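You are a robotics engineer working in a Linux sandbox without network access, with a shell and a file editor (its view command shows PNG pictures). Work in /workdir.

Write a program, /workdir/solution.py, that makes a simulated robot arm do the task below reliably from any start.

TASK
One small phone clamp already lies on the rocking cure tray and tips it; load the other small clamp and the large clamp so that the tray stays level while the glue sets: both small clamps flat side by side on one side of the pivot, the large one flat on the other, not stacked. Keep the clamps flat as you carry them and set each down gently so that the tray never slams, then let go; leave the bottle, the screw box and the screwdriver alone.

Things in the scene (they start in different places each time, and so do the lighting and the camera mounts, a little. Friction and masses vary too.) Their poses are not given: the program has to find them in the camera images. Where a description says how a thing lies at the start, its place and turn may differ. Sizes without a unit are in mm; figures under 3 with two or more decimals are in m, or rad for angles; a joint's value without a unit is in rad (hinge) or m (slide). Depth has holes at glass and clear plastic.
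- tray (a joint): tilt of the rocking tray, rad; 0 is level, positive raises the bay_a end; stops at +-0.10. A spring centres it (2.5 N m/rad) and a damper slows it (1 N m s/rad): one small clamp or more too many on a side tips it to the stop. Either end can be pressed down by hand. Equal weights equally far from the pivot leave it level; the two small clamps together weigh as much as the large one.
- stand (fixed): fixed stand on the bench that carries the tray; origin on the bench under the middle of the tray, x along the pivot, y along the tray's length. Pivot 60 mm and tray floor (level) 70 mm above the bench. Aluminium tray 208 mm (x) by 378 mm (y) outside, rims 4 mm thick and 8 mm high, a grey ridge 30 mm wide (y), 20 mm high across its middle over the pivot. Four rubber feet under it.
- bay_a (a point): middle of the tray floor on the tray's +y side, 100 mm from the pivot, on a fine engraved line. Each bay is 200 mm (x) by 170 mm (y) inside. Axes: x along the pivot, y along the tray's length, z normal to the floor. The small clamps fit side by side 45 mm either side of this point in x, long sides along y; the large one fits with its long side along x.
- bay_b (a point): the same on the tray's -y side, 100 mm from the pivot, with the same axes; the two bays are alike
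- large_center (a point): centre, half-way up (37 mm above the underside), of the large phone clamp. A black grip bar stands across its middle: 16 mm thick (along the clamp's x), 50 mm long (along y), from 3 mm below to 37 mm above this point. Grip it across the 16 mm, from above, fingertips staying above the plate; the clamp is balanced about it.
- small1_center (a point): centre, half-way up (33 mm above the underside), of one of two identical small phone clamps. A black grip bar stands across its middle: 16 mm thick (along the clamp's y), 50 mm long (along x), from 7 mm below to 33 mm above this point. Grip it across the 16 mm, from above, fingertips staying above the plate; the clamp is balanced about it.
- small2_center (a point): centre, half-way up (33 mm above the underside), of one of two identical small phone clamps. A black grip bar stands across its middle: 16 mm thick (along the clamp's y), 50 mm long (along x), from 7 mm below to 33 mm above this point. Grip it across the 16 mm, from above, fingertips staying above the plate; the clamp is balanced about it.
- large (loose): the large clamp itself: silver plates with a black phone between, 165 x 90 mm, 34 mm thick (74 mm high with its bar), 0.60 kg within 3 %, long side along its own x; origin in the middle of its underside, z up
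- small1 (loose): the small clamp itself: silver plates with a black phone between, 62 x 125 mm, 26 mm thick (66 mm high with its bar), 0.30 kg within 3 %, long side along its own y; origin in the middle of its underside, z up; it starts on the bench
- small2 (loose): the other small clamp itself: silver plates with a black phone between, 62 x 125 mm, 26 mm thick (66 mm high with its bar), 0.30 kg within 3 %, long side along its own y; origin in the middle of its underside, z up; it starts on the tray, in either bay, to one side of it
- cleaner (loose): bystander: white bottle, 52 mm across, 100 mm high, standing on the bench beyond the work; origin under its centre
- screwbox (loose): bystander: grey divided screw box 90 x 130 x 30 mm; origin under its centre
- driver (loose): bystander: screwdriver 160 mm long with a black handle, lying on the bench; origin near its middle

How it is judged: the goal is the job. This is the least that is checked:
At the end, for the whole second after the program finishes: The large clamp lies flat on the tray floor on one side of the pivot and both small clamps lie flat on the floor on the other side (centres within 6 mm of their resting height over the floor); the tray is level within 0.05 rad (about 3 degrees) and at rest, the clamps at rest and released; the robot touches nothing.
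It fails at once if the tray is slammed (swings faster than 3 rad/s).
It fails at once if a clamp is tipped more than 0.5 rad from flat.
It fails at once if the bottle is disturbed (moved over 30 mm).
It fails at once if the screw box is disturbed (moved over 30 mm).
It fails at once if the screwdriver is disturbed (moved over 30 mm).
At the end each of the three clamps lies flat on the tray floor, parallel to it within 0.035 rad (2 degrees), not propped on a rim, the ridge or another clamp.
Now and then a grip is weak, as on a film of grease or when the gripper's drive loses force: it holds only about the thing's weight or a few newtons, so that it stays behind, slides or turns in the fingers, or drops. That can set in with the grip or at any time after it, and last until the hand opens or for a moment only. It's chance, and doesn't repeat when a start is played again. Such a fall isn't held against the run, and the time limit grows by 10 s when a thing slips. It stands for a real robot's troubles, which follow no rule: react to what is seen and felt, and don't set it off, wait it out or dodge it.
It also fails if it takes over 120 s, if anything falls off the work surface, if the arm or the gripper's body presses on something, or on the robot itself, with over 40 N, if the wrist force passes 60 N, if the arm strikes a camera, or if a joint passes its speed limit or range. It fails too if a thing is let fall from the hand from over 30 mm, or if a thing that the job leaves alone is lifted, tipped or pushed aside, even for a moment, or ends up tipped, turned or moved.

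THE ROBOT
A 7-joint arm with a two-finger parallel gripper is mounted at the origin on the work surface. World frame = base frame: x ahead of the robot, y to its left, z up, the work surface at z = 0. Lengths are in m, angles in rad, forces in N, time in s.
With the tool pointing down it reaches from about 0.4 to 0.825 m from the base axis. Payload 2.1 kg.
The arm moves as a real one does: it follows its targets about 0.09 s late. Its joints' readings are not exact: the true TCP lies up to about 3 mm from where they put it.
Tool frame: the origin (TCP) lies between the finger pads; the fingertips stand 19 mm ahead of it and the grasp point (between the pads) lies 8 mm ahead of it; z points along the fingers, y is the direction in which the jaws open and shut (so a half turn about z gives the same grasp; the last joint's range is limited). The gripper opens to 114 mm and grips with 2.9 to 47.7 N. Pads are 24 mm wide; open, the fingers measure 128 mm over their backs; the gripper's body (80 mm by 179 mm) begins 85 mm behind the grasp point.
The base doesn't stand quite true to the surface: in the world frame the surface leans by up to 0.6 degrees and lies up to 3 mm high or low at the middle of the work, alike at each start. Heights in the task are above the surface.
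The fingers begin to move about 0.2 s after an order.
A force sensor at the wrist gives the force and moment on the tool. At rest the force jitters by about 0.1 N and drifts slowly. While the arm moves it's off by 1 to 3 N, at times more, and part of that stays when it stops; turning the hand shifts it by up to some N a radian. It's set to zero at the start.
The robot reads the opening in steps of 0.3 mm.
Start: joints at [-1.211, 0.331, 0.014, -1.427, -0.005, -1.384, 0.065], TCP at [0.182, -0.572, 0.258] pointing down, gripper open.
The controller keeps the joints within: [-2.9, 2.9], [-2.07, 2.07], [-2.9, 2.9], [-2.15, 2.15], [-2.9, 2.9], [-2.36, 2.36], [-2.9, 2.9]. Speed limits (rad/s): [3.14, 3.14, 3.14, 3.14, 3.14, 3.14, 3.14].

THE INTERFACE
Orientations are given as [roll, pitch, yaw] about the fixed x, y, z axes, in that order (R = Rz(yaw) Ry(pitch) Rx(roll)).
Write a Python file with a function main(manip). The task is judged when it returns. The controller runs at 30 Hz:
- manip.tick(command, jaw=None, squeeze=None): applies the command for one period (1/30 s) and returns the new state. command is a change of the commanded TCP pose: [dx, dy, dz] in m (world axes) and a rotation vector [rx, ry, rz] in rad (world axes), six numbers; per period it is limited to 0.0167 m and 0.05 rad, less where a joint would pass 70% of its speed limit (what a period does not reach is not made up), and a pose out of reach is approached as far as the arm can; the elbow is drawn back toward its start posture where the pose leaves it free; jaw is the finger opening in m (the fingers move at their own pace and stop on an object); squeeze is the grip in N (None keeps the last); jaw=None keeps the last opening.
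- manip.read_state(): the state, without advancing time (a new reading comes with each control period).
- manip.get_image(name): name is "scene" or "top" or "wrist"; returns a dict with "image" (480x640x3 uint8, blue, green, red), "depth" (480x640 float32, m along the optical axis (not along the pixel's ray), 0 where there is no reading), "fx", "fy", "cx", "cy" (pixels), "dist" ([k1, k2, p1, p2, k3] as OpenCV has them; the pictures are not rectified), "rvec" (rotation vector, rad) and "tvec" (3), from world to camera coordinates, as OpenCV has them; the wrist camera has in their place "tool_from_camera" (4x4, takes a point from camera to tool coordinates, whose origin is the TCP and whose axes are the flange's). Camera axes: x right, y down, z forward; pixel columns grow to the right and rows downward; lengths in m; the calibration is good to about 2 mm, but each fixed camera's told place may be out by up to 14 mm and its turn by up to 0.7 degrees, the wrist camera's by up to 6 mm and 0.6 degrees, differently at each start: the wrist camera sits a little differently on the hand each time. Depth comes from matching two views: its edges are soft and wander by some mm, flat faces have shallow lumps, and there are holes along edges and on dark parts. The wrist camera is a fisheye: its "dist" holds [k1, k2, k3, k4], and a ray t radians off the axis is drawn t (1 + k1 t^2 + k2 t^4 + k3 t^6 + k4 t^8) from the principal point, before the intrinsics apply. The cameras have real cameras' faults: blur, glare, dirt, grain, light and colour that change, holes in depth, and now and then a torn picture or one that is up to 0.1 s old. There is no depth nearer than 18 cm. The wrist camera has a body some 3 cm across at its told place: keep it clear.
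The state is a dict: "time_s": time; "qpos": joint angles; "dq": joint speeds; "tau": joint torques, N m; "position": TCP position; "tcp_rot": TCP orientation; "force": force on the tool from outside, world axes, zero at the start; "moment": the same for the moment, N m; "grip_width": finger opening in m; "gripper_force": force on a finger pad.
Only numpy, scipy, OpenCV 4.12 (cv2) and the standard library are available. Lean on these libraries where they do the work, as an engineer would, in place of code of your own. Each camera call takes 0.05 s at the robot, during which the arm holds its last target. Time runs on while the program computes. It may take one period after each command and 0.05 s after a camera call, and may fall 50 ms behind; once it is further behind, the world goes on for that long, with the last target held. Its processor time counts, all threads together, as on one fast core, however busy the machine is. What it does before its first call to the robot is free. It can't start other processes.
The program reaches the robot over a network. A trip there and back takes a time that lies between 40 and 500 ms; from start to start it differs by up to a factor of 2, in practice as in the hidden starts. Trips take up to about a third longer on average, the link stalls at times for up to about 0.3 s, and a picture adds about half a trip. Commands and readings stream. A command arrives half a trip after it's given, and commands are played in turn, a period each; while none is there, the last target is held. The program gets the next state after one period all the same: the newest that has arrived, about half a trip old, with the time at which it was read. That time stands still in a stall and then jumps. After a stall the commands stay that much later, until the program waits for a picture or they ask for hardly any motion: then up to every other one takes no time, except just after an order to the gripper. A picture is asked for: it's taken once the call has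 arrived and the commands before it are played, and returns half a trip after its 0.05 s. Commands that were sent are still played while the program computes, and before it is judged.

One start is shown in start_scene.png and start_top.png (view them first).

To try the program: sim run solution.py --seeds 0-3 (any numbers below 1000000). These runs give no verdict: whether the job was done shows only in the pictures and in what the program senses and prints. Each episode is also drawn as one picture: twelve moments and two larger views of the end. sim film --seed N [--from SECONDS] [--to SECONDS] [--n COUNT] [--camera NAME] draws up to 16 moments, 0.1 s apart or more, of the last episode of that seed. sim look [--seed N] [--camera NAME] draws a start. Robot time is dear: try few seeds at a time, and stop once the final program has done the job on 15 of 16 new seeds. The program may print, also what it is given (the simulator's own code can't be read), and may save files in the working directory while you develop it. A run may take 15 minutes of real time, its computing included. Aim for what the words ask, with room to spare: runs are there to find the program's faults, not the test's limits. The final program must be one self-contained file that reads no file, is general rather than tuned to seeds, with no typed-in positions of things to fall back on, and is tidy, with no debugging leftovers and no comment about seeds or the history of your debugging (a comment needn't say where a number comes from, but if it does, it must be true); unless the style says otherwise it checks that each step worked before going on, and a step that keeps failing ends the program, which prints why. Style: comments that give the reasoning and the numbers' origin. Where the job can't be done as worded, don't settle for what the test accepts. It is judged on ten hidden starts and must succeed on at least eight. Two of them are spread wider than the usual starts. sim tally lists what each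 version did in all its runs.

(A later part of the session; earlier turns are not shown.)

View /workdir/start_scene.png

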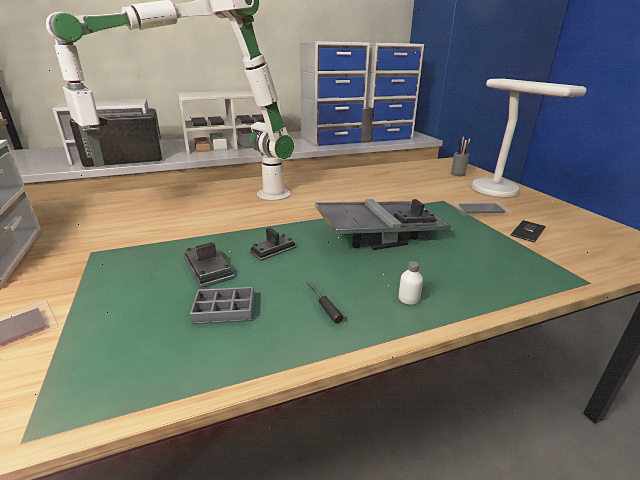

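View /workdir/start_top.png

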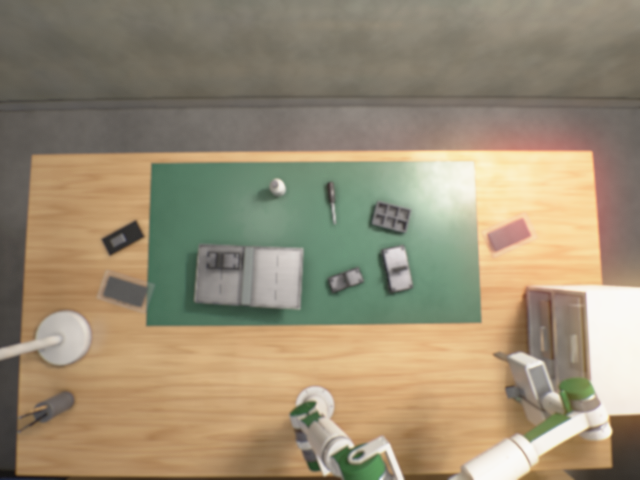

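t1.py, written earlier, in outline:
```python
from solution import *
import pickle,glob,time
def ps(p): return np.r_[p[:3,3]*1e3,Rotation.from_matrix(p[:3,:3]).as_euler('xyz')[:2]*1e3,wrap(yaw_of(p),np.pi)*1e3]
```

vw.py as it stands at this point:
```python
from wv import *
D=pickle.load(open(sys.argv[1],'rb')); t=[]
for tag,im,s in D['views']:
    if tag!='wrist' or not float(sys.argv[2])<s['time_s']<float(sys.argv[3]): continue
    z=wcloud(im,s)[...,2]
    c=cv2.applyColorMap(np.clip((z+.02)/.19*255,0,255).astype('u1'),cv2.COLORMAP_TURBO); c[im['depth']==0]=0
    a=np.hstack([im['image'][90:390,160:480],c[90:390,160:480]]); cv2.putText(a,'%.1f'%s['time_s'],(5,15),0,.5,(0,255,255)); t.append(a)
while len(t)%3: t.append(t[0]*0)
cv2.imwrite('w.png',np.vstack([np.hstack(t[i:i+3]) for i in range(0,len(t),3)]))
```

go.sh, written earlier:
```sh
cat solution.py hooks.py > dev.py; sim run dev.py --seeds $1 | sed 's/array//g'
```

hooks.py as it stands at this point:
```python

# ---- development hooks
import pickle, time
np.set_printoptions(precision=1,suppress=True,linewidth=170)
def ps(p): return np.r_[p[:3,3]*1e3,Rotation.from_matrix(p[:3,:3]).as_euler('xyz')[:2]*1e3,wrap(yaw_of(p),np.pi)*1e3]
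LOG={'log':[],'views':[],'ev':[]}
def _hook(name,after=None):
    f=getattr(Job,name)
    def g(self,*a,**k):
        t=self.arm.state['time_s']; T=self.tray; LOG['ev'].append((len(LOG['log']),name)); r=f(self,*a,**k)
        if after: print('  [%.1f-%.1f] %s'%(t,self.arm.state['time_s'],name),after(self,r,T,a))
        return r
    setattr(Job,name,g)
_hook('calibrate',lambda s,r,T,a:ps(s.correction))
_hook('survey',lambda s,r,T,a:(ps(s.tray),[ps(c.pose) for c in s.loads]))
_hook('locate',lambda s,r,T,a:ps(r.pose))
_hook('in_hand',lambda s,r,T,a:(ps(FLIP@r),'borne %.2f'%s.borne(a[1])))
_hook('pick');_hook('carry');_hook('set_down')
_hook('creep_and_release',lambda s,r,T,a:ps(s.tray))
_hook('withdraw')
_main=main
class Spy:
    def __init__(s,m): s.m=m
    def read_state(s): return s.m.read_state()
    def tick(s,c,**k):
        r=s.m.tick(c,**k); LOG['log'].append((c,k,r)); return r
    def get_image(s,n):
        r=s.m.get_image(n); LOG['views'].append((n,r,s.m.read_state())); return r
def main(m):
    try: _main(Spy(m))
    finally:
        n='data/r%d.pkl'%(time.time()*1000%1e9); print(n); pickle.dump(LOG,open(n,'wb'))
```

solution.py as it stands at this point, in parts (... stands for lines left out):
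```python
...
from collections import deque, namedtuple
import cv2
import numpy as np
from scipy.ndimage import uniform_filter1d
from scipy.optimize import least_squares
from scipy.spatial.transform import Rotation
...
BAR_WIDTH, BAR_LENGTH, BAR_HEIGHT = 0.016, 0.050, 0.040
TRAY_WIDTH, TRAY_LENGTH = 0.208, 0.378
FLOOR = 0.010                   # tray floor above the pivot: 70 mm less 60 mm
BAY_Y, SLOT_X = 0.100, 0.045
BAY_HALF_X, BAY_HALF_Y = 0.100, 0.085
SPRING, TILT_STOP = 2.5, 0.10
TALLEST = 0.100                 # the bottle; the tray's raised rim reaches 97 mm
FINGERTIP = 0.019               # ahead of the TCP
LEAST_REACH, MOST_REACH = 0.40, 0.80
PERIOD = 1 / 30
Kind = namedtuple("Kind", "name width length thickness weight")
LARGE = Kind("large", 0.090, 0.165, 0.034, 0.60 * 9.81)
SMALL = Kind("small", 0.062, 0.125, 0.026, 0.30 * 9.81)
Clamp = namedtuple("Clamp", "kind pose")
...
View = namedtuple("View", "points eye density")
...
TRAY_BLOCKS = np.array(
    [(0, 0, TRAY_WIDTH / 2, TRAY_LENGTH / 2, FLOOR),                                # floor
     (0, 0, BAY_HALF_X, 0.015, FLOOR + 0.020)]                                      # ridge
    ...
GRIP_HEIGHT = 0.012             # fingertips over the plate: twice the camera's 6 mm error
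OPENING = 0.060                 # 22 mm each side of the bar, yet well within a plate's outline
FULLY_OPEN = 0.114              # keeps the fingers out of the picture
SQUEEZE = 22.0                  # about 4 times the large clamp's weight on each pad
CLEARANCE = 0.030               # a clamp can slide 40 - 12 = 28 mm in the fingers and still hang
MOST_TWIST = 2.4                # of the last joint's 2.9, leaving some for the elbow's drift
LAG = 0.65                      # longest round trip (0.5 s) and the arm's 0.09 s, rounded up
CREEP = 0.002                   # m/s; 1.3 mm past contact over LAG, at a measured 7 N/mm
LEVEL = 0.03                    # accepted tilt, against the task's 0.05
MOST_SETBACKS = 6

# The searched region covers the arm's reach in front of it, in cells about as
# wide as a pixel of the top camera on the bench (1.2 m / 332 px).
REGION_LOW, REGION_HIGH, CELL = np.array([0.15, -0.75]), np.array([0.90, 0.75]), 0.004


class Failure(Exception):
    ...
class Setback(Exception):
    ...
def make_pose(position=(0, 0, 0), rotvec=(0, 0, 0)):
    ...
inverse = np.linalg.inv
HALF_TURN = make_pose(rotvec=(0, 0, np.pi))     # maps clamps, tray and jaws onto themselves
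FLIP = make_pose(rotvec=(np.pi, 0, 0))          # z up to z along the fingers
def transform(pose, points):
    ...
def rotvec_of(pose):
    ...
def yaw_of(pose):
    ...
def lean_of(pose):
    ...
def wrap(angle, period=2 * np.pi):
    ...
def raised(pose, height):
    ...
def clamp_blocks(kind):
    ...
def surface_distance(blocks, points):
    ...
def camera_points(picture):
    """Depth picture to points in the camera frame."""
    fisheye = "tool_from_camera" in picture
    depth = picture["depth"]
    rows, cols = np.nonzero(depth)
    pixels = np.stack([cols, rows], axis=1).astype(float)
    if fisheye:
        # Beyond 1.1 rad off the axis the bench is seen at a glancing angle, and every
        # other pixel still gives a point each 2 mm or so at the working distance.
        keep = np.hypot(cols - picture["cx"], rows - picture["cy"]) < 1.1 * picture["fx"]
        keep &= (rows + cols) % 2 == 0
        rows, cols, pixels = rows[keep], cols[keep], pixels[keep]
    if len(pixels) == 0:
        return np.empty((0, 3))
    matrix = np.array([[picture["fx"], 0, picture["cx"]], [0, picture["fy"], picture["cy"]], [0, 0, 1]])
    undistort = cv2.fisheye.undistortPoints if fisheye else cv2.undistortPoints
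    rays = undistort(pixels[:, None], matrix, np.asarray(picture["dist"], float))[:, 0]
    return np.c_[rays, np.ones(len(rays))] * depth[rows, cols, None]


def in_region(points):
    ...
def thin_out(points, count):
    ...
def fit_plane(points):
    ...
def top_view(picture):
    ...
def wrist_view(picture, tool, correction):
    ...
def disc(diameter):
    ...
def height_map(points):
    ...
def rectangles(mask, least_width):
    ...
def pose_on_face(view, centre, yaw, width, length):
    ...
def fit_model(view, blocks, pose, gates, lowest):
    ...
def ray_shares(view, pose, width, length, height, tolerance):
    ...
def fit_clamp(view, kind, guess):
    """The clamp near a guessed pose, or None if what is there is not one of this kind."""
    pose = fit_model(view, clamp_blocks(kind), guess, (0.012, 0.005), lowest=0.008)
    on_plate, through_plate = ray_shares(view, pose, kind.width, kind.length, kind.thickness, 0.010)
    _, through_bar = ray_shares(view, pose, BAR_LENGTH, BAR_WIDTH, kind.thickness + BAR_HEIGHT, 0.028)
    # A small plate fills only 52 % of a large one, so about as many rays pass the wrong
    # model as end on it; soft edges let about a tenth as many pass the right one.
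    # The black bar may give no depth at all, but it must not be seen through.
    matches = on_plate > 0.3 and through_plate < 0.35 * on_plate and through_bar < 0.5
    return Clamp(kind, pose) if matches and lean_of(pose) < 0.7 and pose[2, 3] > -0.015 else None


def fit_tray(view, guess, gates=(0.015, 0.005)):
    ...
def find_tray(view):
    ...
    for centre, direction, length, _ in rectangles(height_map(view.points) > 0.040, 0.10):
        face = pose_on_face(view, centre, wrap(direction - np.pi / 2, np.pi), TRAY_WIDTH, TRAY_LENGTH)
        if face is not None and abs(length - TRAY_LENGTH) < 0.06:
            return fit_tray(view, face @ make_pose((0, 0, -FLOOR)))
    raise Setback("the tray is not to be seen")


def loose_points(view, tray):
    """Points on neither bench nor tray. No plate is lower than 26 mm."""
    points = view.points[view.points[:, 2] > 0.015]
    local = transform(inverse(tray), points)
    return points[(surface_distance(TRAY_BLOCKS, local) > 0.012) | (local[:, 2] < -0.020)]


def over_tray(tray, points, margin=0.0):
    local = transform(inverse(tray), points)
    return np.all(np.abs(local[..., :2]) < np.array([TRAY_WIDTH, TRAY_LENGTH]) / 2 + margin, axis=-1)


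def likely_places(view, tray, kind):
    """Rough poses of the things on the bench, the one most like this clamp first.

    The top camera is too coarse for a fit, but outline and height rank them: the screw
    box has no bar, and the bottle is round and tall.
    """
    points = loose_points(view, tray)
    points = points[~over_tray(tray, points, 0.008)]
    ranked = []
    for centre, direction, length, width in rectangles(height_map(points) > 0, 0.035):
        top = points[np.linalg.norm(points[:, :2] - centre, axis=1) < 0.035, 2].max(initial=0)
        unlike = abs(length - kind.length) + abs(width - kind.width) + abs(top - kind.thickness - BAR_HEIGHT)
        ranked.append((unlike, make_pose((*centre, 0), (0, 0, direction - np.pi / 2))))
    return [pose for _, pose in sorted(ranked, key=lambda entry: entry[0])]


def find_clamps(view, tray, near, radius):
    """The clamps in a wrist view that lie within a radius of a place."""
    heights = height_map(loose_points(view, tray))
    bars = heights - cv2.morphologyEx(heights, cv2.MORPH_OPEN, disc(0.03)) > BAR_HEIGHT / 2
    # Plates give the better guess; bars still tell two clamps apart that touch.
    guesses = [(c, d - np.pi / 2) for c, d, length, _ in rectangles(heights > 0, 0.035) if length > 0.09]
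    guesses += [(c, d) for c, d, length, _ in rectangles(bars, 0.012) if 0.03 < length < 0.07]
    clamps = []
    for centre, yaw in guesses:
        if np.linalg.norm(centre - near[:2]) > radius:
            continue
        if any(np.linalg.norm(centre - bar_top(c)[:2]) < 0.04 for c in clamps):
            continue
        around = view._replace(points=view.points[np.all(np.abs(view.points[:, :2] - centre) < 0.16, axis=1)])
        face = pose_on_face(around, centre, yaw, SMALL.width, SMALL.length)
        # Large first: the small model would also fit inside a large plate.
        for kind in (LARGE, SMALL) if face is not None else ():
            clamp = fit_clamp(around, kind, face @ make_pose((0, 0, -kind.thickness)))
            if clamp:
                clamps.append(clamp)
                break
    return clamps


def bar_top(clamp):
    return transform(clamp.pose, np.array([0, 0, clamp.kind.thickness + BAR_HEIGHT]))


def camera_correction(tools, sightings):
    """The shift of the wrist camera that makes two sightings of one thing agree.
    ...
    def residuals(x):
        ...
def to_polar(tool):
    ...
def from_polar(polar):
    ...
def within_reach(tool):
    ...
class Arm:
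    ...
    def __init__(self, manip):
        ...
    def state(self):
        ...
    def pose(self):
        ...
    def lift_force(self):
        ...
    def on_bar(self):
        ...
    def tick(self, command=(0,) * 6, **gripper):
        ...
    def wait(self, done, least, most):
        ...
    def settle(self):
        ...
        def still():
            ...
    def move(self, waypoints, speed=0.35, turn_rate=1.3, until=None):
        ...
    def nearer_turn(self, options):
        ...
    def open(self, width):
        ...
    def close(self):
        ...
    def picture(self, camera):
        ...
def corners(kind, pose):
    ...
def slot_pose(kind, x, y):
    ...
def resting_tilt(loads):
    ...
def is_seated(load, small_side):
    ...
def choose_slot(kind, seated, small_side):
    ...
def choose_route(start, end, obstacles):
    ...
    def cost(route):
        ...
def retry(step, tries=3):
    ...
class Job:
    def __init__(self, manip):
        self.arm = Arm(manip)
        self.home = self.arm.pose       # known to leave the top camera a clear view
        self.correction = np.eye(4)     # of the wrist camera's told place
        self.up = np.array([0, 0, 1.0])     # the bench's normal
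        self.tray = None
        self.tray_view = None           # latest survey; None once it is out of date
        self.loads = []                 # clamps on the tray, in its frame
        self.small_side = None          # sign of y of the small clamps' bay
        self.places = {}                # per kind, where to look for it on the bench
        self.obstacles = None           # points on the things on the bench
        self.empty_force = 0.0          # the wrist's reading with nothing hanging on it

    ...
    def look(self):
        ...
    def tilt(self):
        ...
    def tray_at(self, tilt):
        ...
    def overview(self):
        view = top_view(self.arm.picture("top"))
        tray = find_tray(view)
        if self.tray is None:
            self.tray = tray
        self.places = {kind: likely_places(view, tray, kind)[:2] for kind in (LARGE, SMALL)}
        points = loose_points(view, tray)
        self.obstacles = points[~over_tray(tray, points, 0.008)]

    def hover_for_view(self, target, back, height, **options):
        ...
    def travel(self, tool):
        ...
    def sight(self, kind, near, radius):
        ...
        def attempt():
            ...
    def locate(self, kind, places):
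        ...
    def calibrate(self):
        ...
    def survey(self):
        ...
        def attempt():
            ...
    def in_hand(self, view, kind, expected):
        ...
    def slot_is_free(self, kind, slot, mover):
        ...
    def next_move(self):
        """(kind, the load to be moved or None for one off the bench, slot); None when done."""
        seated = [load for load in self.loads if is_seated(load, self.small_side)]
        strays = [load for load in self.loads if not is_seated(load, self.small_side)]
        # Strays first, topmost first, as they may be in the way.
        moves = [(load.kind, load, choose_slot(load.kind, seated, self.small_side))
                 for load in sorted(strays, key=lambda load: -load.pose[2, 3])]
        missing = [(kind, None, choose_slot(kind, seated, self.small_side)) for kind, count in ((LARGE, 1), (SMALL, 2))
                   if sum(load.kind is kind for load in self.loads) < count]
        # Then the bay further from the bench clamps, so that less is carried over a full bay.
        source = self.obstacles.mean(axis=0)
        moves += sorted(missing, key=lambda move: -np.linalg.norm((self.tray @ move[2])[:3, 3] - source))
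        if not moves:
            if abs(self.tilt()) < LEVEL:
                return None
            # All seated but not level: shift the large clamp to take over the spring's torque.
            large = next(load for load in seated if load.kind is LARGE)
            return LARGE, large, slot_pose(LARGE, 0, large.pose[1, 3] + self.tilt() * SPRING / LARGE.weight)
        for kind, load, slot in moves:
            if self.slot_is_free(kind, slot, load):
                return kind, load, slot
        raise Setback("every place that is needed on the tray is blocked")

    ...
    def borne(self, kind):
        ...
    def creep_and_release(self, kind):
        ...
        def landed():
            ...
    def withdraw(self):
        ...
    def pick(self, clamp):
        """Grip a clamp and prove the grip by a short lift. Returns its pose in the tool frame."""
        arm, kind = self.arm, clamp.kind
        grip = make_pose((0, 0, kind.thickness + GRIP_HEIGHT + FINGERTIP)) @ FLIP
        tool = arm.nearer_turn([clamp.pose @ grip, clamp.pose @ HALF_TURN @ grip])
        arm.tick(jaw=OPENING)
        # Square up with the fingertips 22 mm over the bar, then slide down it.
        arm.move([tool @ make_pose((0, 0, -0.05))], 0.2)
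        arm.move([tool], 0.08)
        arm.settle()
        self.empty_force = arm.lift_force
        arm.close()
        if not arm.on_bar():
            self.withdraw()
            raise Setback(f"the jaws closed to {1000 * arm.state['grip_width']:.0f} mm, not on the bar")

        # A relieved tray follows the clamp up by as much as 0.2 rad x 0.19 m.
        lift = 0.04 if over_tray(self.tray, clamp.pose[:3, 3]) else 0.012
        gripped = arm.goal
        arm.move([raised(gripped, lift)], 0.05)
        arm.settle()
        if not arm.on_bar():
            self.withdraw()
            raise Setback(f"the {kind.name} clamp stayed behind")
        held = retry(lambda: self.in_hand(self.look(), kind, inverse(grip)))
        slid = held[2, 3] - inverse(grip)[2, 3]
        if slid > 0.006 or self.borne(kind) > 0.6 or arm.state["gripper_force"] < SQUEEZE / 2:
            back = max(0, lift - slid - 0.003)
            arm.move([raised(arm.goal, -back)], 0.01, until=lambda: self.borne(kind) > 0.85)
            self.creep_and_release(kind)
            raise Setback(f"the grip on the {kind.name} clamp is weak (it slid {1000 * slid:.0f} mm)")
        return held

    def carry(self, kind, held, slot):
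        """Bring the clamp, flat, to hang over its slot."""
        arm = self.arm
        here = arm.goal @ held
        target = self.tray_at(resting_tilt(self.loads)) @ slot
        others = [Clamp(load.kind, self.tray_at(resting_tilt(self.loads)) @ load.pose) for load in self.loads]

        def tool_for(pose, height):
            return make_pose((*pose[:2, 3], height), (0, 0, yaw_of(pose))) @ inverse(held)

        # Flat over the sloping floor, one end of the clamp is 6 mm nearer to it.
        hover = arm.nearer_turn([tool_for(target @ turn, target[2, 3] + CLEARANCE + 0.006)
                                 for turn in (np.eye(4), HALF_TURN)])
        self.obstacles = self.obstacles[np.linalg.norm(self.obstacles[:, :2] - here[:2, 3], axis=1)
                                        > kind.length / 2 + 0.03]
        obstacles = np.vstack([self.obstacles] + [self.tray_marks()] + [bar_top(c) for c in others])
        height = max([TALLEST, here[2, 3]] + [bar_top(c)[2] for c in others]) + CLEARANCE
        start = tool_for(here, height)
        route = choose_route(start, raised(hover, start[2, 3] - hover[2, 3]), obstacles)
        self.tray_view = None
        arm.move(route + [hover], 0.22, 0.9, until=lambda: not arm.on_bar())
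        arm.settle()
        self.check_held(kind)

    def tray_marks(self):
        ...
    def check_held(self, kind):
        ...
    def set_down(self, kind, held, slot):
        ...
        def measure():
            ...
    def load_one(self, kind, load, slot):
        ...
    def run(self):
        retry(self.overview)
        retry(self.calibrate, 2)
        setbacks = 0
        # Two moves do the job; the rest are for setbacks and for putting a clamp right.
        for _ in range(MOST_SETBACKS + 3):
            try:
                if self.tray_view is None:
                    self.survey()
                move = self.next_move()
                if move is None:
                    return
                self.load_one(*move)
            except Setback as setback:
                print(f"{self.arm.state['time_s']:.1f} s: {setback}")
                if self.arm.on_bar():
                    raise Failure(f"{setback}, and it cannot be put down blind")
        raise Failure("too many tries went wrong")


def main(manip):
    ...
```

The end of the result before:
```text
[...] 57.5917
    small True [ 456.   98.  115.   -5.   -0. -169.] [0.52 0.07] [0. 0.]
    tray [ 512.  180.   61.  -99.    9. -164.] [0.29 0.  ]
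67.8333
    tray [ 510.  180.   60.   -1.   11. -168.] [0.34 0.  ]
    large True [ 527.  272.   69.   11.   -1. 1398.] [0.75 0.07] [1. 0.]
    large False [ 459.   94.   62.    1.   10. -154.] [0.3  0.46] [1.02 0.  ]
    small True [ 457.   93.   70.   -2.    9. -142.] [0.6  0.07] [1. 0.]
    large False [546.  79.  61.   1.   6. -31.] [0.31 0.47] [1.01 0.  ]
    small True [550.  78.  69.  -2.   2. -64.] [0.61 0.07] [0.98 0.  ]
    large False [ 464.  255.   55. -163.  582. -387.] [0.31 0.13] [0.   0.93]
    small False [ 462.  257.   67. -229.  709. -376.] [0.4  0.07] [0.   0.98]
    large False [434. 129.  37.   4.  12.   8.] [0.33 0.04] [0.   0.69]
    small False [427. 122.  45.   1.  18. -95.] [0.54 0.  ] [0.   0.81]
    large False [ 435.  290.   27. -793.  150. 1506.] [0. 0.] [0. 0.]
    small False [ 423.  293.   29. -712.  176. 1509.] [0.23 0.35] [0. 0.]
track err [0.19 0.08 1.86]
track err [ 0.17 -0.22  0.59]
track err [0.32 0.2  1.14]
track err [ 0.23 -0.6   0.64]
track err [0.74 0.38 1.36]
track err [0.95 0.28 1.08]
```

```bash
cd /workdir; python3 - <<'E'
exec(open('ed.py').read())
rep('lean_of(pose) < 0.7','lean_of(pose) < 0.55')
rep('''        if slid > 0.006 or self.borne(kind) > 0.6 or arm''','''        turned = lean_of(grip @ held)
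        if slid > 0.006 or turned > 0.15 or self.borne(kind) > 0.6 or arm''')
rep('(it slid {1000 * slid:.0f} mm)','(slid {1000 * slid:.0f} mm, turned {turned:.2f} rad)')
save()
E
sed -i "s/(ps(s.tray),\[ps(c.pose) for c in s.loads\])/ps(s.tray)/" hooks.py; sh go.sh 3-10
```

```text
seed 3: ran (63.83 s, 0.72 s of it while the program computed)
  peaks (forces smoothed over 0.04 s; joint_speed as a share of its limit): {'wrist_N': 7.02, 'joint_speed': 0.43}
  printed:
      [0.5-4.0] locate [  558.2  -361.     -0.1     3.4    14.2 -1257.1]
      [0.5-8.9] calibrate [ 2.   1.2  0.  -7.4  1.2 -0. ]
    13.1 s: tray tilt -0.100 rad; small at [-53.  96.] mm
      [8.9-13.1] survey [607.7  75.9  61.7 -95.   13.   36.9]
      [13.1-16.5] locate [ 375.7 -264.     1.6    9.7    9.   -78.2]
      [22.2-22.2] in_hand (([  0.2,   1.8, -57.9,  -1.8,   5.6,   4.9]), 'borne 0.00')
      [27.7-27.7] in_hand (([  0.4,   1.7, -58.1,  -2.7,   9.3,  -8.1]), 'borne -0.01')
      [30.2-33.7] creep_and_release [607.5  75.   62.  -95.9  14.4  39.1]
    36.3 s: tray tilt -0.099 rad; small at [-53.  96.] mm, small at [43. 95.] mm
      [33.7-36.3] survey [607.8  76.2  61.6 -94.5  12.1  35.4]
      [36.3-39.7] locate [  555.3  -362.8    -0.7    -6.9     8.2 -1249.5]
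      [46.1-46.1] in_hand (([ -1.1,   1.9, -67. ,  -3.3,   7.2,   0.5]), 'borne 0.02')
      [50.8-50.8] in_hand (([ -1.2,  -0.3, -66.9,  -4.5,   6. ,   5.6]), 'borne 0.02')
      [54.2-58.7] creep_and_release [606.3  74.6  62.9 -90.7   9.7  36.8]
    62.0 s: tray tilt +0.004 rad; large at [   1. -102.] mm, small at [-54.  96.] mm, small at [43. 95.] mm
      [58.7-62.0] survey [609.1  76.2  62.7   9.4  10.3  35.8]
    Done: the three clamps are seated and the tray is level.
    data/r216957317.pkl
seed 4: ran (81.92 s, 1.08 s of it while the program computed)
  peaks (forces smoothed over 0.04 s; joint_speed as a share of its limit): {'wrist_N': 8.11, 'joint_speed': 0.43}
  printed:
      [0.5-4.5] locate [ 523.7 -318.2   -8.9    7.5  -10.4 1358.7]
      [0.5-9.6] calibrate [ 2.5  2.2 -0.  -3.2  4.3 -0. ]
    14.2 s: tray tilt +0.100 rad; small at [  53. -110.] mm
      [9.6-14.2] survey [ 467.3  233.    54.6  101.4    9.1 -158.4]
      [14.2-18.5] locate [ 519.2 -320.6   -9.2   12.4   -6.9 1356.6]
      [24.7-24.7] in_hand (([ -0.7,  -2. , -76.8,   2.3,  -3.1,   4.9]), 'borne 0.53')
      [24.8-27.7] creep_and_release [ 467.3  233.    54.6  101.4    9.1 -158.4]
    27.7 s: the grip on the large clamp is weak (slid 12 mm, turned 0.00 rad)
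      [27.7-29.7] locate [ 518.4 -321.2   -9.3   11.5   -5.2 1362.5]
      [35.9-35.9] in_hand (([ -2.7,  -0.4, -63.7,  -2.6,   1.1,   1.6]), 'borne 0.00')
      [42.7-42.7] in_hand (([ -2.6,   0.7, -63.7,  -2.4,   0.3,   6.7]), 'borne -0.01')
      [47.9-51.5] creep_and_release [ 463.   229.5   55.    99.2   10.  -155.1]
    55.0 s: tray tilt -0.100 rad; large at [ -2. 110.] mm, small at [  52. -111.] mm
      [51.5-55.0] survey [ 467.9  233.4   54.3  -98.8    9.1 -156.2]
      [55.0-58.7] locate [569.7 -82.   -7.9   8.3   6.1 127.9]
      [64.9-64.9] in_hand (([ -0.2,   0.8, -56.6,  -0.6,   4.1,  11.1]), 'borne 0.10')
      [69.7-69.7] in_hand (([ -0.2,   0.6, -56.5,  -1.3,   5. ,   6.2]), 'borne 0.05')
      [73.3-77.4] creep_and_release [ 467.5  233.8   55.1  -97.1    8.3 -157.3]
    79.9 s: tray tilt +0.016 rad; large at [ -2. 110.] mm, small at [ -36. -110.] mm, small at [  53. -110.] mm
      [77.4-79.9] survey [ 467.6  232.9   54.6   17.1    9.3 -162.7]
    Done: the three clamps are seated and the tray is level.
    data/r216978953.pkl
seed 5: ran (74.53 s, 1.3 s of it while the program computed)
  peaks (forces smoothed over 0.04 s; joint_speed as a share of its limit): {'wrist_N': 6.99, 'joint_speed': 0.43}
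  printed:
      [0.3-3.6] locate [ 571.1 -385.1   -5.1   11.8   -4.9 1309.4]
      [0.3-8.3] calibrate [-1.6 -0.2  0.  -0.1 -0.6 -0. ]
    11.8 s: tray tilt +0.100 rad; small at [ -46. -112.] mm
      [8.3-11.8] survey [629.3 112.5  58.  104.5  11.6 -87.9]
      [11.8-15.3] locate [ 571.5 -384.4   -5.    10.8   -2.3 1301.3]
      [21.0-21.0] in_hand (([ -0.5,   2.2, -65.8,  -1.4,   4.7,   0.4]), 'borne 0.09')
      [26.5-26.5] in_hand (([ -0.3,   2.8, -65.7,  -1.7,   4.9,  -3.1]), 'borne 0.08')
      [31.6-36.0] creep_and_release [626.6 110.2  57.9 103.6  10.4 -89.5]
    39.4 s: tray tilt -0.100 rad; large at [  0. 110.] mm, small at [ -46. -112.] mm
      [36.0-39.4] survey [629.8 113.2  58.5 -94.6  10.2 -84.9]
      [39.4-42.2] locate [ 497.4 -151.8   -2.5    8.1    6.8  -15.2]
      [47.8-47.8] in_hand (([  1.5,   0.1, -69.7,   0.8,   7.7,   1.7]), 'borne 0.45')
      [48.0-50.7] creep_and_release [629.8 113.2  58.5 -94.6  10.2 -84.9]
    50.7 s: the grip on the small clamp is weak (slid 13 mm, turned 0.01 rad)
      [50.7-52.5] locate [ 499.9 -151.9   -2.5    8.8    4.7   -5. ]
      [58.0-58.0] in_hand (([ -1.4,  -2.2, -57.3,   0.4,  10.4, -10.3]), 'borne -0.01')
      [62.0-62.0] in_hand (([ -1.4,   1.7, -57.4,   0.7,  10.3,  -1.7]), 'borne 0.10')
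      [65.6-69.1] creep_and_release [629.2 112.9  58.  -94.4  11.5 -91.1]
    72.6 s: tray tilt +0.010 rad; large at [ -0. 110.] mm, small at [  50. -110.] mm, small at [ -46. -112.] mm, large at [-68.  69.] mm
      [69.1-72.6] survey [629.2 112.5  57.9  15.   11.7 -86.2]
    72.6 s: every place that is needed on the tray is blocked
    72.6 s: every place that is needed on the tray is blocked
    72.6 s: every place that is needed on the tray is blocked
    72.6 s: every place that is needed on the tray is blocked
    72.6 s: every place that is needed on the tray is blocked
    72.6 s: every place that is needed on the tray is blocked
    Stopped: too many tries went wrong
    data/r216974097.pkl
seed 6: ran (67.9 s, 0.82 s of it while the program computed)
  peaks (forces smoothed over 0.04 s; joint_speed as a share of its limit): {'wrist_N': 6.95, 'joint_speed': 0.43}
  printed:
      [0.5-4.8] locate [ 554.6 -265.7   -0.1    6.5  -11.6 1329.1]
      [0.5-9.9] calibrate [ 2.  -0.8  0.  -4.8  2.4 -0. ]
    13.7 s: tray tilt +0.100 rad; small at [  48. -101.] mm
      [9.9-13.7] survey [619.7  55.8  61.2 104.9  12.3 -48.4]
      [13.7-17.7] locate [ 554.1 -267.9   -0.1   10.8   -6.3 1329.2]
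      [24.3-24.3] in_hand (([ -0.4,  -0.2, -64.7,  -2.3,  -0.4,   1.5]), 'borne -0.05')
      [29.1-29.1] in_hand (([ -0.2,  -0.4, -64.7,  -0.7,   1.2,   6.3]), 'borne -0.01')
      [34.0-38.0] creep_and_release [619.8  54.3  62.3 105.4   8.5 -42.4]
    41.5 s: tray tilt -0.099 rad; large at [  1. 102.] mm, small at [  47. -102.] mm
      [38.0-41.5] survey [620.6  56.7  61.5 -94.2  11.3 -42.3]
      [41.5-45.5] locate [ 504.6 -432.2   -0.9   11.2   10.1  264.6]
      [51.4-51.4] in_hand (([ -0.6,   1. , -57.7,   0.6,   0. ,   8.9]), 'borne -0.10')
      [56.5-56.5] in_hand (([ -0.6,   1.9, -57.6,   0. ,  -2.1,   7.8]), 'borne -0.21')
      [60.0-63.6] creep_and_release [620.2  57.1  62.1 -93.   12.2 -41.3]
    66.1 s: tray tilt +0.015 rad; large at [  0. 102.] mm, small at [  47. -102.] mm, small at [ -41. -106.] mm
      [63.6-66.1] survey [620.3  56.8  60.9  19.5  12.4 -43.7]
    Done: the three clamps are seated and the tray is level.
    data/r216964050.pkl
seed 7: ran (63.59 s, 1.09 s of it while the program computed)
  peaks (forces smoothed over 0.04 s; joint_speed as a share of its limit): {'wrist_N': 6.98, 'joint_speed': 0.48}
  printed:
      [0.4-4.2] locate [ 452.2 -222.    -1.3   12.9  -12.7 1271.9]
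      [0.4-8.8] calibrate [ 3.3  2.8 -0.   0.4  5.  -0. ]
    12.6 s: tray tilt -0.100 rad; small at [53. 90.] mm
      [8.8-12.6] survey [587.6 109.3  59.6 -96.   12.  -94.4]
      [12.6-16.4] locate [ 530.9 -390.7   -3.2    9.2   12.6  -74.2]
      [22.0-22.0] in_hand (([ -0.8,   1.9, -56.4,   0.4,   1.1,   9.3]), 'borne 0.08')
      [27.8-27.8] in_hand (([ -0.9,   2.8, -56.3,  -1.6,   0.1,   4.8]), 'borne -0.00')
      [30.2-34.4] creep_and_release [ 589.1  108.2   60.1  -97.1   11.8 -100. ]
    36.8 s: tray tilt -0.099 rad; small at [-37.  89.] mm, small at [52. 90.] mm
      [34.4-36.8] survey [587.8 108.6  59.6 -96.1  12.1 -98.9]
      [36.8-40.2] locate [ 448.8 -225.8   -1.    12.5   -7.7 1281.6]
      [46.1-46.1] in_hand (([ -1.7,  -1.5, -66.1,  -1.8,  -2.2,   9.4]), 'borne -0.01')
      [50.1-50.1] in_hand (([ -1.7,   2.8, -66.1,  -2.7,  -1.4,   1.5]), 'borne 0.05')
      [53.7-57.9] creep_and_release [584.5 107.4  61.  -92.6   9.6 -98.2]
    61.6 s: tray tilt +0.004 rad; large at [ -2. -95.] mm, small at [-38.  89.] mm, small at [52. 90.] mm
      [57.9-61.6] survey [ 588.   109.    59.7    8.1   11.5 -100.2]
    Done: the three clamps are seated and the tray is level.
    data/r217018191.pkl
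seed 8: ran (63.33 s, 0.49 s of it while the program computed)
  peaks (forces smoothed over 0.04 s; joint_speed as a share of its limit): {'wrist_N': 7.42, 'joint_speed': 0.45}
  printed:
      [0.4-3.4] locate [ 424.6 -386.3   -0.9   14.2  -11.4 1433.4]
      [0.4-8.3] calibrate [ 4.1  3.1 -0.   4.   1.2  0. ]
    12.7 s: tray tilt -0.100 rad; small at [-53.  95.] mm
      [8.3-12.7] survey [421.4 250.9  63.4 -94.5  10.4 112.1]
      [12.7-16.3] locate [ 438.1 -231.7    0.7    8.3   13.5 -201.6]
      [22.1-22.1] in_hand (([ -0.6,   1.9, -57.7,   0.9,  -2. ,  -3.8]), 'borne -0.03')
      [28.0-28.0] in_hand (([ -0.5,   2.7, -57.8,   0.3,  -2.5, -10.5]), 'borne 0.11')
      [30.4-34.7] creep_and_release [419.8 250.2  63.6 -96.9  11.7 113.7]
    37.1 s: tray tilt -0.099 rad; small at [-52.  95.] mm, small at [48. 94.] mm
      [34.7-37.1] survey [420.9 250.1  63.3 -96.2  10.6 114.9]
      [37.1-41.3] locate [ 422.4 -390.9   -0.5   10.1  -10.3 1438.6]
      [47.0-47.0] in_hand (([ -0.6,   2. , -65.7,  -0.2,  -1.1,   2.9]), 'borne -0.09')
      [52.2-52.2] in_hand (([ -0.5,   1.8, -65.6,  -0.3,  -2.5,   0.9]), 'borne -0.07')
      [55.7-58.4] creep_and_release [419.4 249.1  63.7 -92.7   9.3 112. ]
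    61.7 s: tray tilt +0.016 rad; large at [  -1. -101.] mm, small at [-52.  96.] mm, small at [48. 94.] mm
      [58.4-61.7] survey [421.1 249.9  63.2  19.6  10.4 115.7]
    Done: the three clamps are seated and the tray is level.
    data/r217024113.pkl
seed 9: ran (65.61 s, 0.78 s of it while the program computed)
  peaks (forces smoothed over 0.04 s; joint_speed as a share of its limit): {'wrist_N': 7.01, 'joint_speed': 0.43}
  printed:
      [0.4-4.0] locate [ 562.1 -387.9   -5.2   11.8   -1.  1432.2]
      [0.4-8.9] calibrate [ 2.6 -1.1  0.   0.5 -6.8  0. ]
    12.8 s: tray tilt +0.100 rad; small at [-46. -90.] mm
      [8.9-12.8] survey [587.3 219.2  58.2 104.7  11.4 118.7]
      [12.8-16.9] locate [ 564.4 -388.5   -5.1   11.4   -6.4 1431.8]
      [22.8-22.8] in_hand (([ -0.8,  -1.6, -64.4,   0.2,   0.7,   0.1]), 'borne -0.00')
      [29.1-29.1] in_hand (([ -0.7,  -0.5, -64.3,   0.5,   1.1,  -3.6]), 'borne 0.05')
      [33.9-37.4] creep_and_release [584.6 215.9  58.9 105.1   9.9 113.4]
    41.3 s: tray tilt -0.100 rad; large at [ 4. 89.] mm, small at [-44. -91.] mm
      [37.4-41.3] survey [585.9 219.8  58.5 -94.5  11.1 114.8]
      [41.3-44.8] locate [ 521.  -169.3   -3.     7.9   11.7  172.1]
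      [50.5-50.5] in_hand (([ -0. ,   1. , -56.9,   0.7,  -0.9,   4.4]), 'borne -0.15')
      [54.8-54.8] in_hand (([ -0. ,   1.8, -57. ,   0.4,  -0.7,   1.7]), 'borne -0.01')
      [58.2-61.6] creep_and_release [585.5 220.1  59.4 -92.7  13.6 113.4]
    63.9 s: tray tilt +0.015 rad; large at [ 3. 90.] mm, small at [-44. -90.] mm, small at [ 53. -92.] mm
      [61.6-63.9] survey [585.7 219.5  57.9  19.6  11.4 116. ]
    Done: the three clamps are seated and the tray is level.
    data/r217043012.pkl
seed 10: ran (63.66 s, 0.79 s of it while the program computed)
  peaks (forces smoothed over 0.04 s; joint_speed as a share of its limit): {'wrist_N': 7.22, 'joint_speed': 0.43}
  printed:
      [0.3-4.2] locate [  533.8  -108.3    -2.9     1.7    13.7 -1079.1]
      [0.3-8.7] calibrate [ 5.4  4.8 -0.  -6.8  2.2 -0. ]
    12.7 s: tray tilt -0.100 rad; small at [-54. 111.] mm
      [8.7-12.7] survey [ 464.3  219.6   58.8  -99.8    9.8 -137.3]
      [12.7-16.7] locate [ 464.6 -359.2   -4.1   10.1   10.8  184.1]
      [22.2-22.2] in_hand (([ -1.2,   2.6, -57.9,   2. ,  -5.2,   8. ]), 'borne -0.14')
      [28.8-28.8] in_hand (([ -1.2,   3.7, -58. ,   1. ,  -5.4,   5.3]), 'borne -0.05')
      [31.2-35.2] creep_and_release [ 464.2  219.9   59.3  -99.2    8.9 -136.6]
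    37.9 s: tray tilt -0.099 rad; small at [-53. 111.] mm, small at [ 46. 108.] mm
      [35.2-37.9] survey [ 464.6  220.2   59.5  -98.9    8.1 -135.3]
      [37.9-41.0] locate [  531.7  -116.3    -2.9    -6.1     9.6 -1069.5]
      [46.5-46.5] in_hand (([ -1.1,   1.7, -66.1,   0.7,  -0.8,   4.8]), 'borne 0.00')
      [50.6-50.6] in_hand (([ -0.9,   0.8, -66. ,  -0.2,  -1.1,   1.8]), 'borne -0.00')
      [54.2-58.5] creep_and_release [ 462.5  218.4   59.6  -97.    10.6 -137.4]
    62.0 s: tray tilt +0.006 rad; large at [   1. -114.] mm, small at [-53. 111.] mm, small at [ 47. 108.] mm
      [58.5-62.0] survey [ 464.8  220.5   60.     7.7    7.7 -134.2]
    Done: the three clamps are seated and the tray is level.
    data/r217046174.pkl
seed 3 drawn, picture: /workdir/pics/film_18_3.png
seed 4 drawn, picture: /workdir/pics/film_18_4.png
seed 5 drawn, picture: /workdir/pics/film_18_5.png
seed 6 drawn, picture: /workdir/pics/film_18_6.png
seed 7 drawn, picture: /workdir/pics/film_18_7.png
seed 8 drawn, picture: /workdir/pics/film_18_8.png
seed 9 drawn, picture: /workdir/pics/film_18_9.png
seed 10 drawn, picture: /workdir/pics/film_18_10.png
8 run
```

```bash
cd /workdir; cat > t4.py <<'E'
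from t1 import *
import solution as S,sys
np.set_printoptions(precision=2)
D=pickle.load(open('data/r216974097.pkl','rb')); X=make_pose((-.0016,-.0002,0),(-.0001,-.0006,0))
def fc(view,kind,guess):
    pose = fit_model(view, clamp_blocks(kind), guess, (0.012, 0.005), lowest=0.008); r=f0(view,kind,guess)
    print('   ',kind.name,bool(r),ps(inverse(T)@guess).round(),ps(inverse(T)@pose).round(),np.array(ray_shares(view, pose, kind.width, kind.length, kind.thickness, 0.010)),np.array(ray_shares(view, pose, BAR_LENGTH, BAR_WIDTH, kind.thickness + BAR_HEIGHT, 0.028)))
    return r
f0=S.fit_clamp; S.fit_clamp=fc
T=find_tray(top_view(D['views'][0][1]))
for tag,im,s in D['views'][-3:]:
    v=wrist_view(im,tool(s),X); print(s['time_s']); T=fit_tray(v,T,(.03,.012,.005)); find_clamps(v,T,T[:3,3],.28)
    h=height_map(loose_points(v,T)); cv2.imwrite('o.png',cv2.resize(cv2.applyColorMap((h*1500).astype('u1'),cv2.COLORMAP_TURBO),None,fx=4,fy=4,interpolation=0))
E
python3 t4.py; python3 vw.py data/r216974097.pkl 60 99
```

View /workdir/o.png

View /workdir/w.png

```text
71.35
    large True [  -3.  109.   10.    0.    0. 1567.] [  -1.  111.   10.    1.   -1. 1565.] [0.76 0.07] [1.01 0.  ]
    large False [  50. -108.    2.  -13.   -8.   87.] [  50. -107.    2.    4.  -11.   82.] [0.3  0.46] [0.91 0.  ]
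    small True [  50. -108.   10.  -13.   -8.   87.] [  50. -110.   10.   -3.   -2.  -12.] [0.59 0.07] [0.93 0.01]
    large False [ -44. -108.    2.   -6.   31.   86.] [ -43. -108.    1.    7.    0.  121.] [0.3  0.45] [1.01 0.  ]
    small True [ -43. -108.   10.   -6.   31.   86.] [ -46. -111.   10.   -4.    3.   61.] [0.59 0.07] [0.96 0.  ]
    large True [-77.  67. -23. -25.   9.  87.] [-64.  62. -24.  -0.  -7.  88.] [0.37 0.  ] [0.   0.21]
71.9667
    large True [  -1.  109.   10.    0.    0. 1570.] [  -0.  110.   10.    1.   -1. 1570.] [0.77 0.07] [0.97 0.  ]
    large False [ -45. -109.    2.   -8.   19.   86.] [ -45. -109.    1.    8.   10.  124.] [0.3  0.45] [1. 0.]
    small True [ -45. -109.   10.   -8.   19.   86.] [ -46. -112.   10.   -4.    8.   80.] [0.6  0.07] [1.04 0.  ]
    large False [  47. -109.    2.   -6.  -42.  -24.] [  48. -109.    2.    7.  -11.  -31.] [0.3  0.45] [0.84 0.  ]
    small True [  47. -109.   10.   -6.  -42.  -24.] [  49. -110.   10.   -2.   -5.  -12.] [0.59 0.07] [0.87 0.  ]
    large True [ -75.   66.  -22.  -54.   54. -160.] [ -65.   60.  -24.    3.  -10. -146.] [0.34 0.02] [0.   0.35]
72.5583
    large True [  -2.  109.   10.   -1.    2. 1561.] [  -0.  110.   10.    0.   -3. 1563.] [0.76 0.08] [0.98 0.  ]
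    large False [  51. -111.    2.   -7.   -3.   -5.] [  52. -109.    2.    5.  -15.   -1.] [0.3  0.45] [0.9 0. ]
    small True [  51. -111.   10.   -7.   -3.   -5.] [  50. -110.   10.   -3.   -0.  -19.] [0.59 0.07] [0.97 0.  ]
    large False [ -47. -109.    2.   -9.   18.   23.] [ -48. -110.    1.    3.   24.   24.] [0.3  0.45] [1. 0.]
    small True [ -46. -109.   10.   -9.   18.   23.] [ -46. -111.   10.   -5.    7.   65.] [0.59 0.07] [1.05 0.  ]
    large True [-77.  68. -23.  23. -11.  85.] [-68.  68. -24.  -0.   7. 191.] [0.38 0.02] [0.51 0.3 ]
```

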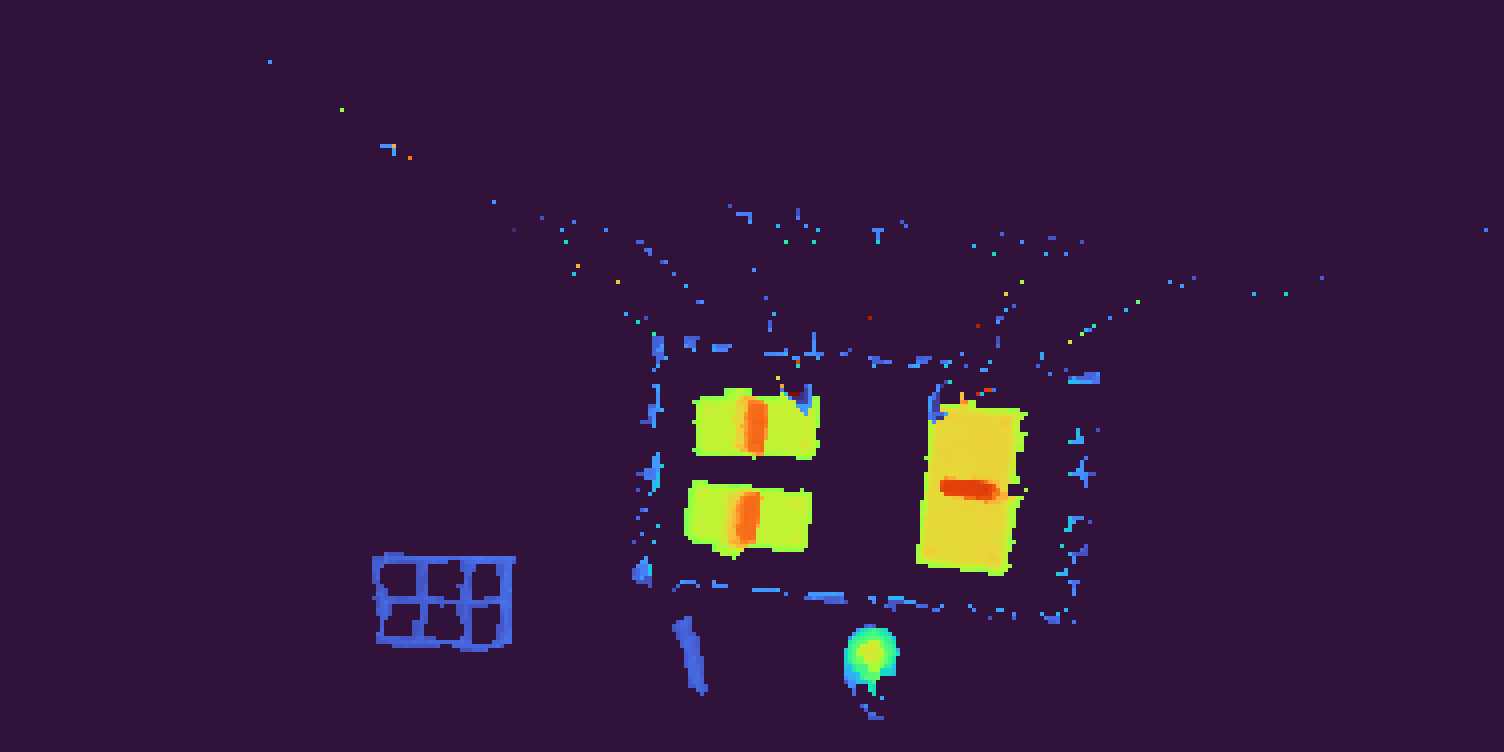

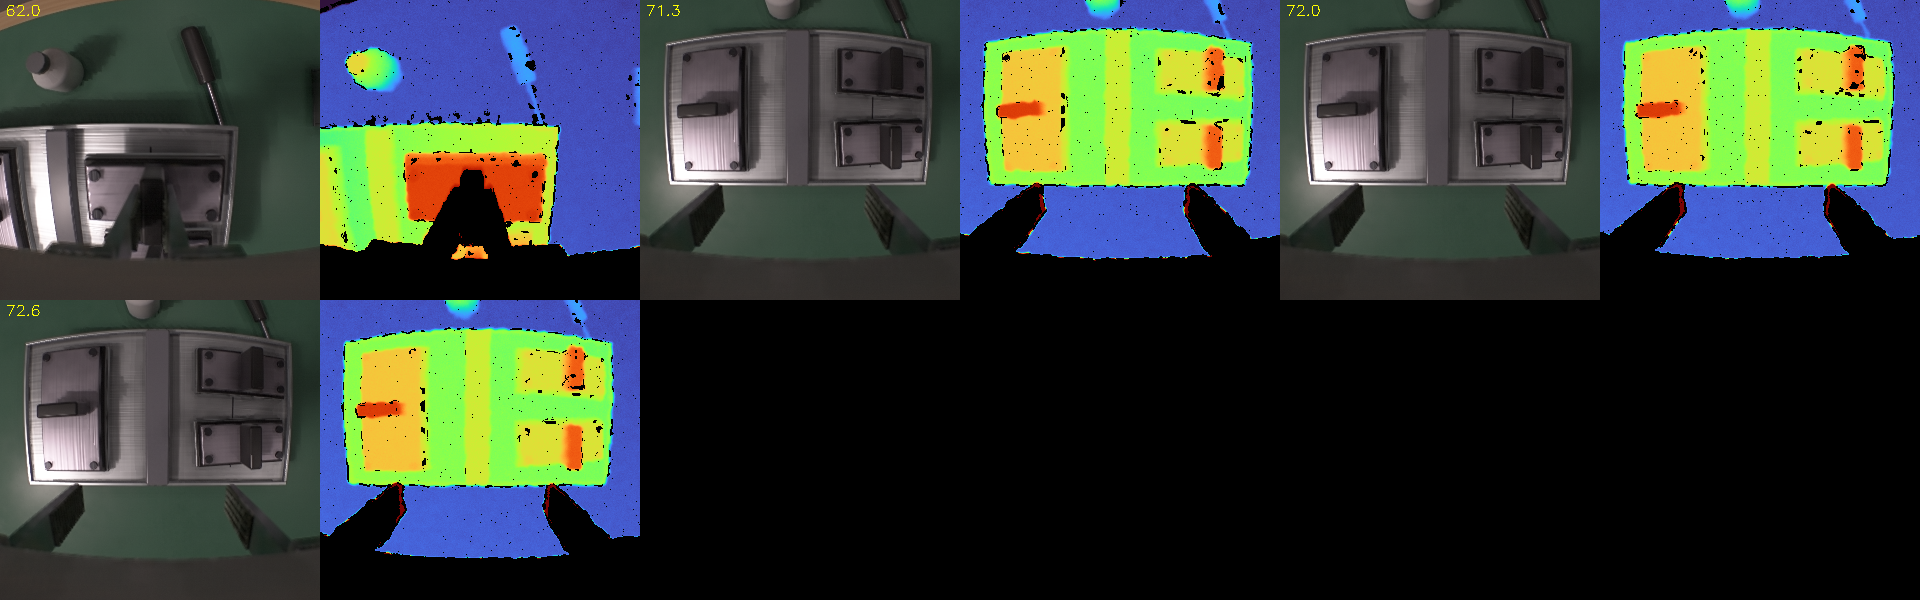

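```bash
cd /workdir; python3 - <<'E'
exec(open('ed.py').read())
rep('''        keep &= (rows + cols) % 2 == 0
''','''        keep &= (rows + cols) % 2 == 0
        # Soft edges leave points in mid-air, most of all round the fingers. A 30 mm step
        # between neighbours is more than the edge of a plate or a bar makes.
        block = np.ones((3, 3))
        step = cv2.dilate(depth, block) - cv2.erode(np.where(depth > 0, depth, np.float32(10)), block)
        keep &= step[rows, cols] < 0.03
''')
rep("""A 30 mm step
        # between neighbours is more than the edge of a plate or a bar makes.""","""They show as
        # steps between neighbours about as high as a whole plate.""")
sub('def loose_points','def over_tray','''def is_loose(tray, points):
    """Which points are on neither bench nor tray. No plate is lower than 26 mm."""
    local = transform(inverse(tray), points)
    off_tray = (surface_distance(TRAY_BLOCKS, local) > 0.012) | (local[:, 2] < -0.020)
    return off_tray & (points[:, 2] > 0.015)


def bench_things(view, tray):
    """Points on the things that stand on the bench beside the tray."""
    points = view.points[view.points[:, 2] > 0.015]
    return points[~over_tray(tray, points, 0.008)]


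''')
rep('def likely_places(view, tray, kind):','def likely_places(points, kind):')
rep('''    points = loose_points(view, tray)
    points = points[~over_tray(tray, points, 0.008)]
    ranked''','    ranked')
rep('''        self.places = {kind: likely_places(view, tray, kind)[:2] for kind in (LARGE, SMALL)}
        points = loose_points(view, tray)
        self.obstacles = points[~over_tray(tray, points, 0.008)]
''','''        self.obstacles = bench_things(view, tray)
        self.places = {kind: likely_places(self.obstacles, kind)[:2] for kind in (LARGE, SMALL)}
''')
rep('    heights = height_map(loose_points(view, tray))\n','''    heights = height_map(view.points[is_loose(tray, view.points)])
''')
sub('        if any(np.linalg.norm(centre - bar_top','def bar_top','''        if any(np.linalg.norm(centre - bar_top(c)[:2]) < 0.04 for c in clamps):
            continue
        around = view._replace(points=view.points[np.all(np.abs(view.points[:, :2] - centre) < 0.16, axis=1)])
        face = pose_on_face(around, centre, yaw, SMALL.width, SMALL.length)
        if face is None:
            continue
        # Large first: the small model would also fit inside a large plate.
        fits = (fit_clamp(around, kind, face @ make_pose((0, 0, -kind.thickness))) for kind in (LARGE, SMALL))
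        clamp = next(filter(None, fits), None)
        if clamp is None or any(np.linalg.norm(bar_top(clamp) - bar_top(c)) < 0.04 for c in clamps):
            continue
        # The tray's own floor, with something standing on it, can look like plate and bar.
        if is_loose(tray, transform(clamp.pose, np.array([(0, 0, clamp.kind.thickness)])))[0]:
            clamps.append(clamp)
    return clamps


''')
rep('''        raise Setback("every place''','''        self.tray_view = None
        raise Setback("every place''')
rep('MOST_SETBACKS = 6\n','MOST_ROUNDS = 9                 # two moves and a last look do the job; the rest are for setbacks\n')
rep('''        setbacks = 0
        # Two moves do the job; the rest are for setbacks and for putting a clamp right.
        for _ in range(MOST_SETBACKS + 3):''','        for _ in range(MOST_ROUNDS):')
save()
E
cat > t5.py <<'E'
from t1 import *
import sys
for f in sys.argv[1:]:
  D=pickle.load(open(f,'rb')); X=np.eye(4); out=[]
  for tag,im,s in D['views']:
    if tag=='top': T=find_tray(top_view(im)); continue
    v=wrist_view(im,tool(s),X)
    if s['grip_width']<.02:
        g=tool(s); r=None
        for k in (LARGE,SMALL):
            face=pose_on_face(v,g[:2,3],yaw_of(g),k.width-.01,k.length-.01); r=r or fit_clamp(v,k,face@make_pose((0,0,-k.thickness)))
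        out.append('h:'+(r.kind.name[0]+'%.2f'%lean_of(FLIP@inverse(g)@r.pose) if r else 'NONE'))
    elif over_tray(T,s['position'],.02):
        T=fit_tray(v,T,(.03,.012,.005)); out.append('T:'+''.join(c.kind.name[0] for c in find_clamps(v,T,T[:3,3],.28) if c.pose[2,3]>.03))
    else: out.append('b:'+''.join(c.kind.name[0] for c in find_clamps(v,T,s['position'],.25)))
  print(f,*out)
E
python3 t5.py data/r*
```

```text
data/r216763785.pkl b:l b:l T:s b:s h:s0.01 h:s0.01 T:ss b:l h:l0.01 h:l0.01 T:lss
data/r216767122.pkl b:ls b:l T:s b:ls h:s0.01 h:s0.00 T:ss b:l h:l0.01 h:l0.01 T:lss T:lss
data/r216770036.pkl b:l b:l T:s b:l h:l0.01 h:l0.01 T:ls b:s b:s h:s0.00 h:s0.01 T:lss
data/r216957317.pkl b:l b:ls T:s b:ls h:s0.01 h:s0.01 T:ss b:l h:l0.01 h:l0.01 T:lss
data/r216964050.pkl b:ls b:l T:s b:ls h:l0.00 h:l0.00 T:ls b:s h:s0.01 h:s0.00 T:lss
data/r216974097.pkl b:l b:ls T:s b:l h:l0.00 h:l0.00 T:ls b:s h:s0.01 b:s h:s0.01 h:s0.01 T:lss T:lss T:lss
data/r216978953.pkl b:l b:ls T:s b:l h:l0.01 b:l h:l0.01 h:l0.00 T:ls b:s h:s0.01 h:s0.01 T:lss
data/r217018191.pkl b:ls b:l T:s b:s h:s0.01 h:s0.01 T:ss b:l h:l0.00 h:l0.01 T:lss
data/r217024113.pkl b:ls b:ls T:s b:ls h:s0.00 h:s0.00 T:ss b:l h:l0.00 h:l0.00 T:lss
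data/r217043012.pkl b:l b:ls T:s b:l h:l0.01 h:l0.01 T:ls b:s h:s0.01 h:s0.01 T:lss
data/r217046174.pkl b:l b:l T:s b:s h:s0.01 h:s0.01 T:ss b:l h:l0.01 h:l0.01 T:lss
```

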